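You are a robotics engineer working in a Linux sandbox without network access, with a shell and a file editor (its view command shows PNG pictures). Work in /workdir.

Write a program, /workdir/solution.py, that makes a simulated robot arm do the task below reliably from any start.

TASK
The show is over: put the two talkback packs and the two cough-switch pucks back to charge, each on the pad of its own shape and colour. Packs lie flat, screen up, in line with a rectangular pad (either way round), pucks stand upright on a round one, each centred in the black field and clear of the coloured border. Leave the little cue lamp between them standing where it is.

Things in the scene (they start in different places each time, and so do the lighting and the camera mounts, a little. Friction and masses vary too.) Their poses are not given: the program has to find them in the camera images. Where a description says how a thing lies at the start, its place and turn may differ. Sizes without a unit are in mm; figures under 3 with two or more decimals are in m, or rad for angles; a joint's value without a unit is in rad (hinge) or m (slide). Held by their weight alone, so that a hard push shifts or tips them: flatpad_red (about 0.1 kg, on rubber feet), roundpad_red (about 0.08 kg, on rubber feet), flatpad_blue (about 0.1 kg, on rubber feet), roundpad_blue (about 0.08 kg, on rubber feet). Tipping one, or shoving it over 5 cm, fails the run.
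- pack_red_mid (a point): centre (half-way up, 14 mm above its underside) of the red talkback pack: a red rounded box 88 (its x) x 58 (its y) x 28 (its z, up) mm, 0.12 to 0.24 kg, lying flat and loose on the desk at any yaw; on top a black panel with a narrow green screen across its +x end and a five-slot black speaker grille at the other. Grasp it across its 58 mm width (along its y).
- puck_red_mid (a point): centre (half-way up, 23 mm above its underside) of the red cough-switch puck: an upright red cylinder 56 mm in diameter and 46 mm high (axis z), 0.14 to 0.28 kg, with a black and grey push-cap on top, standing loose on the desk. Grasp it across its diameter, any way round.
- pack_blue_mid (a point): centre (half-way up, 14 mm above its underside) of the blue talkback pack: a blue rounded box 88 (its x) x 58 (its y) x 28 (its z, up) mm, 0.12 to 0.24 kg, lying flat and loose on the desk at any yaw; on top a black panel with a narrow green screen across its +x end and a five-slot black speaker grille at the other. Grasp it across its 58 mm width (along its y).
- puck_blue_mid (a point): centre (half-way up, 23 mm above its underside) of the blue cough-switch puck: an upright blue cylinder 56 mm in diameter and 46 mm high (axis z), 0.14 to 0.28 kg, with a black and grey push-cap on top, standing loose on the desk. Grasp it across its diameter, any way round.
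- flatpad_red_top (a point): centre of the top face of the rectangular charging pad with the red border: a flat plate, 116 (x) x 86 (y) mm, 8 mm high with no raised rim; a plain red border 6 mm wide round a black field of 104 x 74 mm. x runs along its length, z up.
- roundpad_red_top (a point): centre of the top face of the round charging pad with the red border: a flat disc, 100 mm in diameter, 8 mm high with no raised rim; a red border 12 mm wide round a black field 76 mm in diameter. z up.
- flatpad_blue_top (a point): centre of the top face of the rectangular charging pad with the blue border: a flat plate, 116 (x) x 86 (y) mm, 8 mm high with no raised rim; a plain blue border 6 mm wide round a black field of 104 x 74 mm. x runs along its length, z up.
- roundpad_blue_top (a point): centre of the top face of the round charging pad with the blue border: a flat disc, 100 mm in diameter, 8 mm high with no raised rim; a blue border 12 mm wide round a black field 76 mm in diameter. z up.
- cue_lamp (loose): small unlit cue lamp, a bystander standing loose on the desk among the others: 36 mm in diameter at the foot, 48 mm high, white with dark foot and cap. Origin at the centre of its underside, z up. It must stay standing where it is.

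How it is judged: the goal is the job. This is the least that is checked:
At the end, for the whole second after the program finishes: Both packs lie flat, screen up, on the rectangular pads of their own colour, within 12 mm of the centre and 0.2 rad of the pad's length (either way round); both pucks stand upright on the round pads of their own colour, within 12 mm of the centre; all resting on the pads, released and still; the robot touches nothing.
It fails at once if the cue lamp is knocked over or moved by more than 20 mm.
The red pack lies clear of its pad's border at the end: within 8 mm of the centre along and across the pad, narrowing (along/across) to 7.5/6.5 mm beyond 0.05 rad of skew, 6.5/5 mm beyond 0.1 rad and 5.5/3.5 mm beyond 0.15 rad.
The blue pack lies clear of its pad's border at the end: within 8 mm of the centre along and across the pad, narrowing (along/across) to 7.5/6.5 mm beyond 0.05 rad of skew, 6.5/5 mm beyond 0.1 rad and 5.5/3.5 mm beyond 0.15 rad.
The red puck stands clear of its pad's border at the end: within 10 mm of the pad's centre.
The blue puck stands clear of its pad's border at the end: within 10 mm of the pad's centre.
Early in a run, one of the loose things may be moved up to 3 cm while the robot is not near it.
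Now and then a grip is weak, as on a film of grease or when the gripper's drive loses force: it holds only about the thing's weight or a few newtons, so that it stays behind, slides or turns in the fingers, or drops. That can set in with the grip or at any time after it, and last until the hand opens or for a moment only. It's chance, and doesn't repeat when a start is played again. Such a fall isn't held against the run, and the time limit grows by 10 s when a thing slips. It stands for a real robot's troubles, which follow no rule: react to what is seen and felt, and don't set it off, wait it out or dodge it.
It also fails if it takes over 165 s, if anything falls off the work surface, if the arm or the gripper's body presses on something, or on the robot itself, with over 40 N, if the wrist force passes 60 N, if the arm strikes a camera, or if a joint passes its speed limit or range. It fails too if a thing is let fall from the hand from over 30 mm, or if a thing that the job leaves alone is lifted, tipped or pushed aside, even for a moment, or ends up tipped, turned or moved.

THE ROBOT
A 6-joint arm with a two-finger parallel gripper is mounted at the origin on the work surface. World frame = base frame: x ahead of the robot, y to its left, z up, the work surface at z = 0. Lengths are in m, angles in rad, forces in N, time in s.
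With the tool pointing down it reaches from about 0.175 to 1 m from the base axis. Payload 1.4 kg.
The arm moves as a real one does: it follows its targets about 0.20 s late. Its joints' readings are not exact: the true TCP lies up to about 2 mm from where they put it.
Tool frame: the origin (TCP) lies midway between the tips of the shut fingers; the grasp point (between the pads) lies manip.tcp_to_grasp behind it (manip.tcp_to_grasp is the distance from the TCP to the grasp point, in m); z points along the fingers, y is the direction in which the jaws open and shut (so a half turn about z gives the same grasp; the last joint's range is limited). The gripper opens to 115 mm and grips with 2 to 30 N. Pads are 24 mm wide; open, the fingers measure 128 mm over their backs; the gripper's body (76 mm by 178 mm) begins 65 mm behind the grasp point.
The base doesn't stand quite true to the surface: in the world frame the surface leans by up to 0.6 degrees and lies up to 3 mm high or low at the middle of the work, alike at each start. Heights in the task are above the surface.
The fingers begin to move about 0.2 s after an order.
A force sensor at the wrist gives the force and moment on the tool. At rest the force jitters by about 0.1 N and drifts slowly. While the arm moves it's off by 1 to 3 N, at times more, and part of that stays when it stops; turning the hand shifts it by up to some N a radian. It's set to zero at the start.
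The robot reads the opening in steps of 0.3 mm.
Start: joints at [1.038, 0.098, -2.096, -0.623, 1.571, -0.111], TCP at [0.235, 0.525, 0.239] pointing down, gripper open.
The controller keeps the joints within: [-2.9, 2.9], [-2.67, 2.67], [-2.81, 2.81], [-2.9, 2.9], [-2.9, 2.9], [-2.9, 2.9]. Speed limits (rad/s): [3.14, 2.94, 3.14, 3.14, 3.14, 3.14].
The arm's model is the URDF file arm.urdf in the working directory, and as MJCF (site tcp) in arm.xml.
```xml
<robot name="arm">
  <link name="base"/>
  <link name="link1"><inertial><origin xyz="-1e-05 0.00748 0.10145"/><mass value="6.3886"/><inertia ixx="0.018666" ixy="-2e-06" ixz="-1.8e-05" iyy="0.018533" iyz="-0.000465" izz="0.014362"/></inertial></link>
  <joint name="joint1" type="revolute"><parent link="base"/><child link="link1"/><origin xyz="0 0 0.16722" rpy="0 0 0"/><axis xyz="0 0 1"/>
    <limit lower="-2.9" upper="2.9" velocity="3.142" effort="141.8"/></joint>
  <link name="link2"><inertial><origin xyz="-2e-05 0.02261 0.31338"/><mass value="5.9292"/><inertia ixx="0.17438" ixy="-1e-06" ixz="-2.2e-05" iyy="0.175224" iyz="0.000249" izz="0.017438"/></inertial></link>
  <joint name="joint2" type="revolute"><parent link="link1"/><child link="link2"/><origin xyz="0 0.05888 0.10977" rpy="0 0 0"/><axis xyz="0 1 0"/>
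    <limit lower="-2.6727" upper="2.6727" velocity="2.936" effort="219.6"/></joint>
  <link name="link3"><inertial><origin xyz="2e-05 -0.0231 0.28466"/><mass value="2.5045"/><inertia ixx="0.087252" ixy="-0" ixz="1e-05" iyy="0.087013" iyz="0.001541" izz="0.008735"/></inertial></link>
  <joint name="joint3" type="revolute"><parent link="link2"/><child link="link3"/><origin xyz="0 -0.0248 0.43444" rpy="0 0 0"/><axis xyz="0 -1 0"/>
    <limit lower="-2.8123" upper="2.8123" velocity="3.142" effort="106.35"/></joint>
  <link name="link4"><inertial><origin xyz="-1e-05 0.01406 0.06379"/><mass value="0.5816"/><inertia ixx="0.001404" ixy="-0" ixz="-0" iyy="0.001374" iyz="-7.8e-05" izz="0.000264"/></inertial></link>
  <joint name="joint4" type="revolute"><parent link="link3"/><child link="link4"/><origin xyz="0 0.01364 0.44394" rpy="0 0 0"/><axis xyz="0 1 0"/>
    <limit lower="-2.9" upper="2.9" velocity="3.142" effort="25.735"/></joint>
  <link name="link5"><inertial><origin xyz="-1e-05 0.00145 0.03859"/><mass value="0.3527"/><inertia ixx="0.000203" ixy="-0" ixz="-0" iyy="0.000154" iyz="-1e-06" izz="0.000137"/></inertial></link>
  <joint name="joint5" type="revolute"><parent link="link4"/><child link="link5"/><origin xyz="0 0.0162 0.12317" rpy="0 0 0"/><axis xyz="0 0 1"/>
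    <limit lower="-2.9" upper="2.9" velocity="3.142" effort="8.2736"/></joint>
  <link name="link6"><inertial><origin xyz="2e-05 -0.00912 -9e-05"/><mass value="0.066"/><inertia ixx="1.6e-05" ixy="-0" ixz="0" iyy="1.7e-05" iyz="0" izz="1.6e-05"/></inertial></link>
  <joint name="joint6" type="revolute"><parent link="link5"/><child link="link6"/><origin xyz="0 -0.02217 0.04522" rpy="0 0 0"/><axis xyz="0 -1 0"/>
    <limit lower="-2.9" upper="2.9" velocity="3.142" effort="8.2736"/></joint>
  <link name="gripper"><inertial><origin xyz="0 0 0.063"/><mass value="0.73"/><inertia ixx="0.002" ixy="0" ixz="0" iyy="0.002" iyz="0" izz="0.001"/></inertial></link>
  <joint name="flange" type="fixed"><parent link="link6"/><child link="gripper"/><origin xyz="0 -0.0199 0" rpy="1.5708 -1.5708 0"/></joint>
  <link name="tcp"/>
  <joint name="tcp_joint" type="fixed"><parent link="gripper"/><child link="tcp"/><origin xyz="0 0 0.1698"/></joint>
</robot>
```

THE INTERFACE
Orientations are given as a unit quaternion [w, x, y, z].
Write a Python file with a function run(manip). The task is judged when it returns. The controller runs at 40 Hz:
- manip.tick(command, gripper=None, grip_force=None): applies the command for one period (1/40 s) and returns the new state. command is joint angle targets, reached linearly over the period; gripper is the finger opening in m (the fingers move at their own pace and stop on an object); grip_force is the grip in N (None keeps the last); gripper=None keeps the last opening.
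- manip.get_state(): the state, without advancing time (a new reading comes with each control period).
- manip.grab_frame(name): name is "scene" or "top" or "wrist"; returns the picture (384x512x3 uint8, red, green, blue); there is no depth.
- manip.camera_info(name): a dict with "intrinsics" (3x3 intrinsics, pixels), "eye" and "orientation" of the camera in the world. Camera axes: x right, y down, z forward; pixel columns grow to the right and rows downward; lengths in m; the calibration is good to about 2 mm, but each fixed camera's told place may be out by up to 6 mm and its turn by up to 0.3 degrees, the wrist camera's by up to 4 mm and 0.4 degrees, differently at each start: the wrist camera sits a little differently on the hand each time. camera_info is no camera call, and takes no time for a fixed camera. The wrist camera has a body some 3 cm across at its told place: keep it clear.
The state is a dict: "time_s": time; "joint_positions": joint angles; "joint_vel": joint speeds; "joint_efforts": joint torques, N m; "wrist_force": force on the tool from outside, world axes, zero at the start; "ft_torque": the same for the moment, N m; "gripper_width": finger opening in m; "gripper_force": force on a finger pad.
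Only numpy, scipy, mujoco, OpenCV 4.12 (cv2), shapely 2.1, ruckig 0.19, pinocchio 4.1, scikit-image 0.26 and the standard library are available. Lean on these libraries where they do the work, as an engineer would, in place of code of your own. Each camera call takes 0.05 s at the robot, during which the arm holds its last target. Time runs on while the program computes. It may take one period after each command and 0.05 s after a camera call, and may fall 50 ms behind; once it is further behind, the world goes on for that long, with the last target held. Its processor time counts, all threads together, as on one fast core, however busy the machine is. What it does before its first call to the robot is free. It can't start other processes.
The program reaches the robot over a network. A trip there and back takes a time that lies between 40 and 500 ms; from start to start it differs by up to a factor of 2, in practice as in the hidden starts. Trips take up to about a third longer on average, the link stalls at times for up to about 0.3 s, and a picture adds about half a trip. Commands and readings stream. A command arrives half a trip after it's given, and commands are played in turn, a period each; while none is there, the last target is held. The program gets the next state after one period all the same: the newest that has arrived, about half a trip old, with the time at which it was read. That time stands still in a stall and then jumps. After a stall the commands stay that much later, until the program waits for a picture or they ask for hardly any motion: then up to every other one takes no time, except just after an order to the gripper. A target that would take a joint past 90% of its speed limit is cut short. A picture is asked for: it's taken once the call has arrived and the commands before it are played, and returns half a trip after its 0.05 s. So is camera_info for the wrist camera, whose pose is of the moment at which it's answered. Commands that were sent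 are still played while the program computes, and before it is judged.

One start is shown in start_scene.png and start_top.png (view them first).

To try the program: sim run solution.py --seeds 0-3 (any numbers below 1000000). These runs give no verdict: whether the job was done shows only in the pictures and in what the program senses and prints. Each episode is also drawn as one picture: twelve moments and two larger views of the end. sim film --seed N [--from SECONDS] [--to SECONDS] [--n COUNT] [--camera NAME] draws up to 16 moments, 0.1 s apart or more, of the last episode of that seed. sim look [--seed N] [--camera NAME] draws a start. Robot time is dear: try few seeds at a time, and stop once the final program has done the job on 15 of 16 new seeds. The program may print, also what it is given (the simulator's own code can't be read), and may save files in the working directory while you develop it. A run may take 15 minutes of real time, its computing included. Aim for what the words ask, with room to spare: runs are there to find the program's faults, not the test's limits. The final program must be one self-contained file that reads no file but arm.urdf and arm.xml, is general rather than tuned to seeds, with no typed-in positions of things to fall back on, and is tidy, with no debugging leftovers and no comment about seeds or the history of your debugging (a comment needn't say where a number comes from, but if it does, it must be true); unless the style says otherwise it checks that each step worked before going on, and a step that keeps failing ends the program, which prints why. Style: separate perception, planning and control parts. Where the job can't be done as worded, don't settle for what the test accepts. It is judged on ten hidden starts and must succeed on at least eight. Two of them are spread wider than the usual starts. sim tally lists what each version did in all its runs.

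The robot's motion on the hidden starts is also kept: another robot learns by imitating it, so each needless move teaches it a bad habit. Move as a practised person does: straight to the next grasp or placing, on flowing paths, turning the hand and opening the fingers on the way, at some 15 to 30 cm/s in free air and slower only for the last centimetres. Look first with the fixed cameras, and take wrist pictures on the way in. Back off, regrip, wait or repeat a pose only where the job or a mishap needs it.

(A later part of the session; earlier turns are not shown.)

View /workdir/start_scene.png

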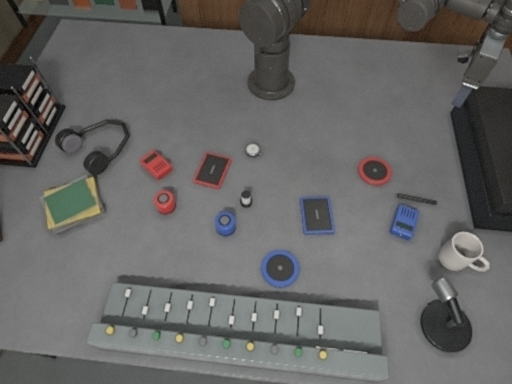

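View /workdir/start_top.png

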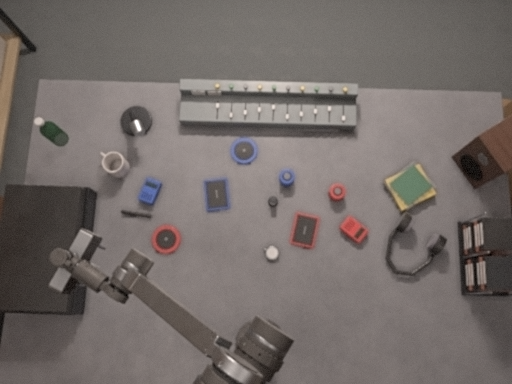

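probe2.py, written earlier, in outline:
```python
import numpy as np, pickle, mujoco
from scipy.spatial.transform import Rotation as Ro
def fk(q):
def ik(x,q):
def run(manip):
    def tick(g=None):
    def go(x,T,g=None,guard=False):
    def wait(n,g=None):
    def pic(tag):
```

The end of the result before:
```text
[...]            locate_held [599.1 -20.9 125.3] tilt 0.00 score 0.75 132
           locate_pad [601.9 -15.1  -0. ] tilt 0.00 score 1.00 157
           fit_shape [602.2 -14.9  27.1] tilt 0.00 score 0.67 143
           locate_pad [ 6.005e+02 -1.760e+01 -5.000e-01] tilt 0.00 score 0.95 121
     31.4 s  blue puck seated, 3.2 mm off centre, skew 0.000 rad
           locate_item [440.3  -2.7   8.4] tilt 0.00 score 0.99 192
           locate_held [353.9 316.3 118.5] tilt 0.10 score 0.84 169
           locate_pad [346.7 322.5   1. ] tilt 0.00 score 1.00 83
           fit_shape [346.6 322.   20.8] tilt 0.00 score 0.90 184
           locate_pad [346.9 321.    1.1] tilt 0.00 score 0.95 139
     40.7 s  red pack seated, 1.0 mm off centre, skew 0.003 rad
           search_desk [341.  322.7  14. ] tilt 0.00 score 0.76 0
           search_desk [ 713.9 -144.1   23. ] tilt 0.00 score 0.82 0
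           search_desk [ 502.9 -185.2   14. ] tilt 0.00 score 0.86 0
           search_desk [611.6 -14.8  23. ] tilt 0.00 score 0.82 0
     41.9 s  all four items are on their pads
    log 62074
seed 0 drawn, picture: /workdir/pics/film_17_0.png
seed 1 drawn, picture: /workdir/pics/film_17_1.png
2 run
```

View /workdir/pics/film_17_0.png

```bash
cd /workdir; cat > replay.py <<'E'
# replay logged pictures through the current solution's perception is done per picture; this one draws logs
import sys,pickle,numpy as np,cv2
from probe2 import fk
L,P,C=pickle.load(open(f'data/r{sys.argv[1]}.pkl','rb'))
t=np.array([s['time_s'] for q,s,g in L]);X=np.array([fk(s['joint_positions'])[0] for q,s,g in L]);F=np.array([s['wrist_force'] for q,s,g in L])
tt=np.arange(t[0],t[-1],.1);v=np.linalg.norm(np.gradient(np.array([np.interp(tt,t,x) for x in X.T]),.1,axis=1),axis=0)
im=np.full((640,1800,3),255,np.uint8)
def pl(t,y,y0,k,c):cv2.polylines(im,[np.int32(np.c_[t/tt[-1]*1790,y0-y*k])],False,c);cv2.line(im,(0,y0),(1800,y0),(200,200,200))
pl(t,X[:,2],150,600,(0,0,0));pl(tt,v,300,400,(255,0,0));pl(t,F[:,2],450,4,(0,0,255));pl(t,np.array([s['gripper_width'] for q,s,g in L]),620,1200,(0,128,0));pl(t,np.array([s['gripper_force'] for q,s,g in L]),620,2,(128,0,128))
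for k in range(0,int(tt[-1]),2):cv2.putText(im,str(k),(int(k/tt[-1]*1790),636),0,.4,(0,0,0))
cv2.imwrite('m2.png',im)
W=[cv2.putText(cv2.resize(p[1][60:,110:434,::-1] if p[0]=='wrist' else p[1][:,64:448,::-1],(324,324)),'%.1f'%p[2]['time_s'],(5,20),0,.6,(0,255,255)) for p in P[3:]]
W+=[W[0]*0]*(-len(W)%6)
M=np.vstack([np.hstack(W[i:i+6]) for i in range(0,len(W),6)])
cv2.imwrite('m.png',np.vstack([M,cv2.resize(im,(1944,640))]))
E
python replay.py 62074
```

View /workdir/m.png

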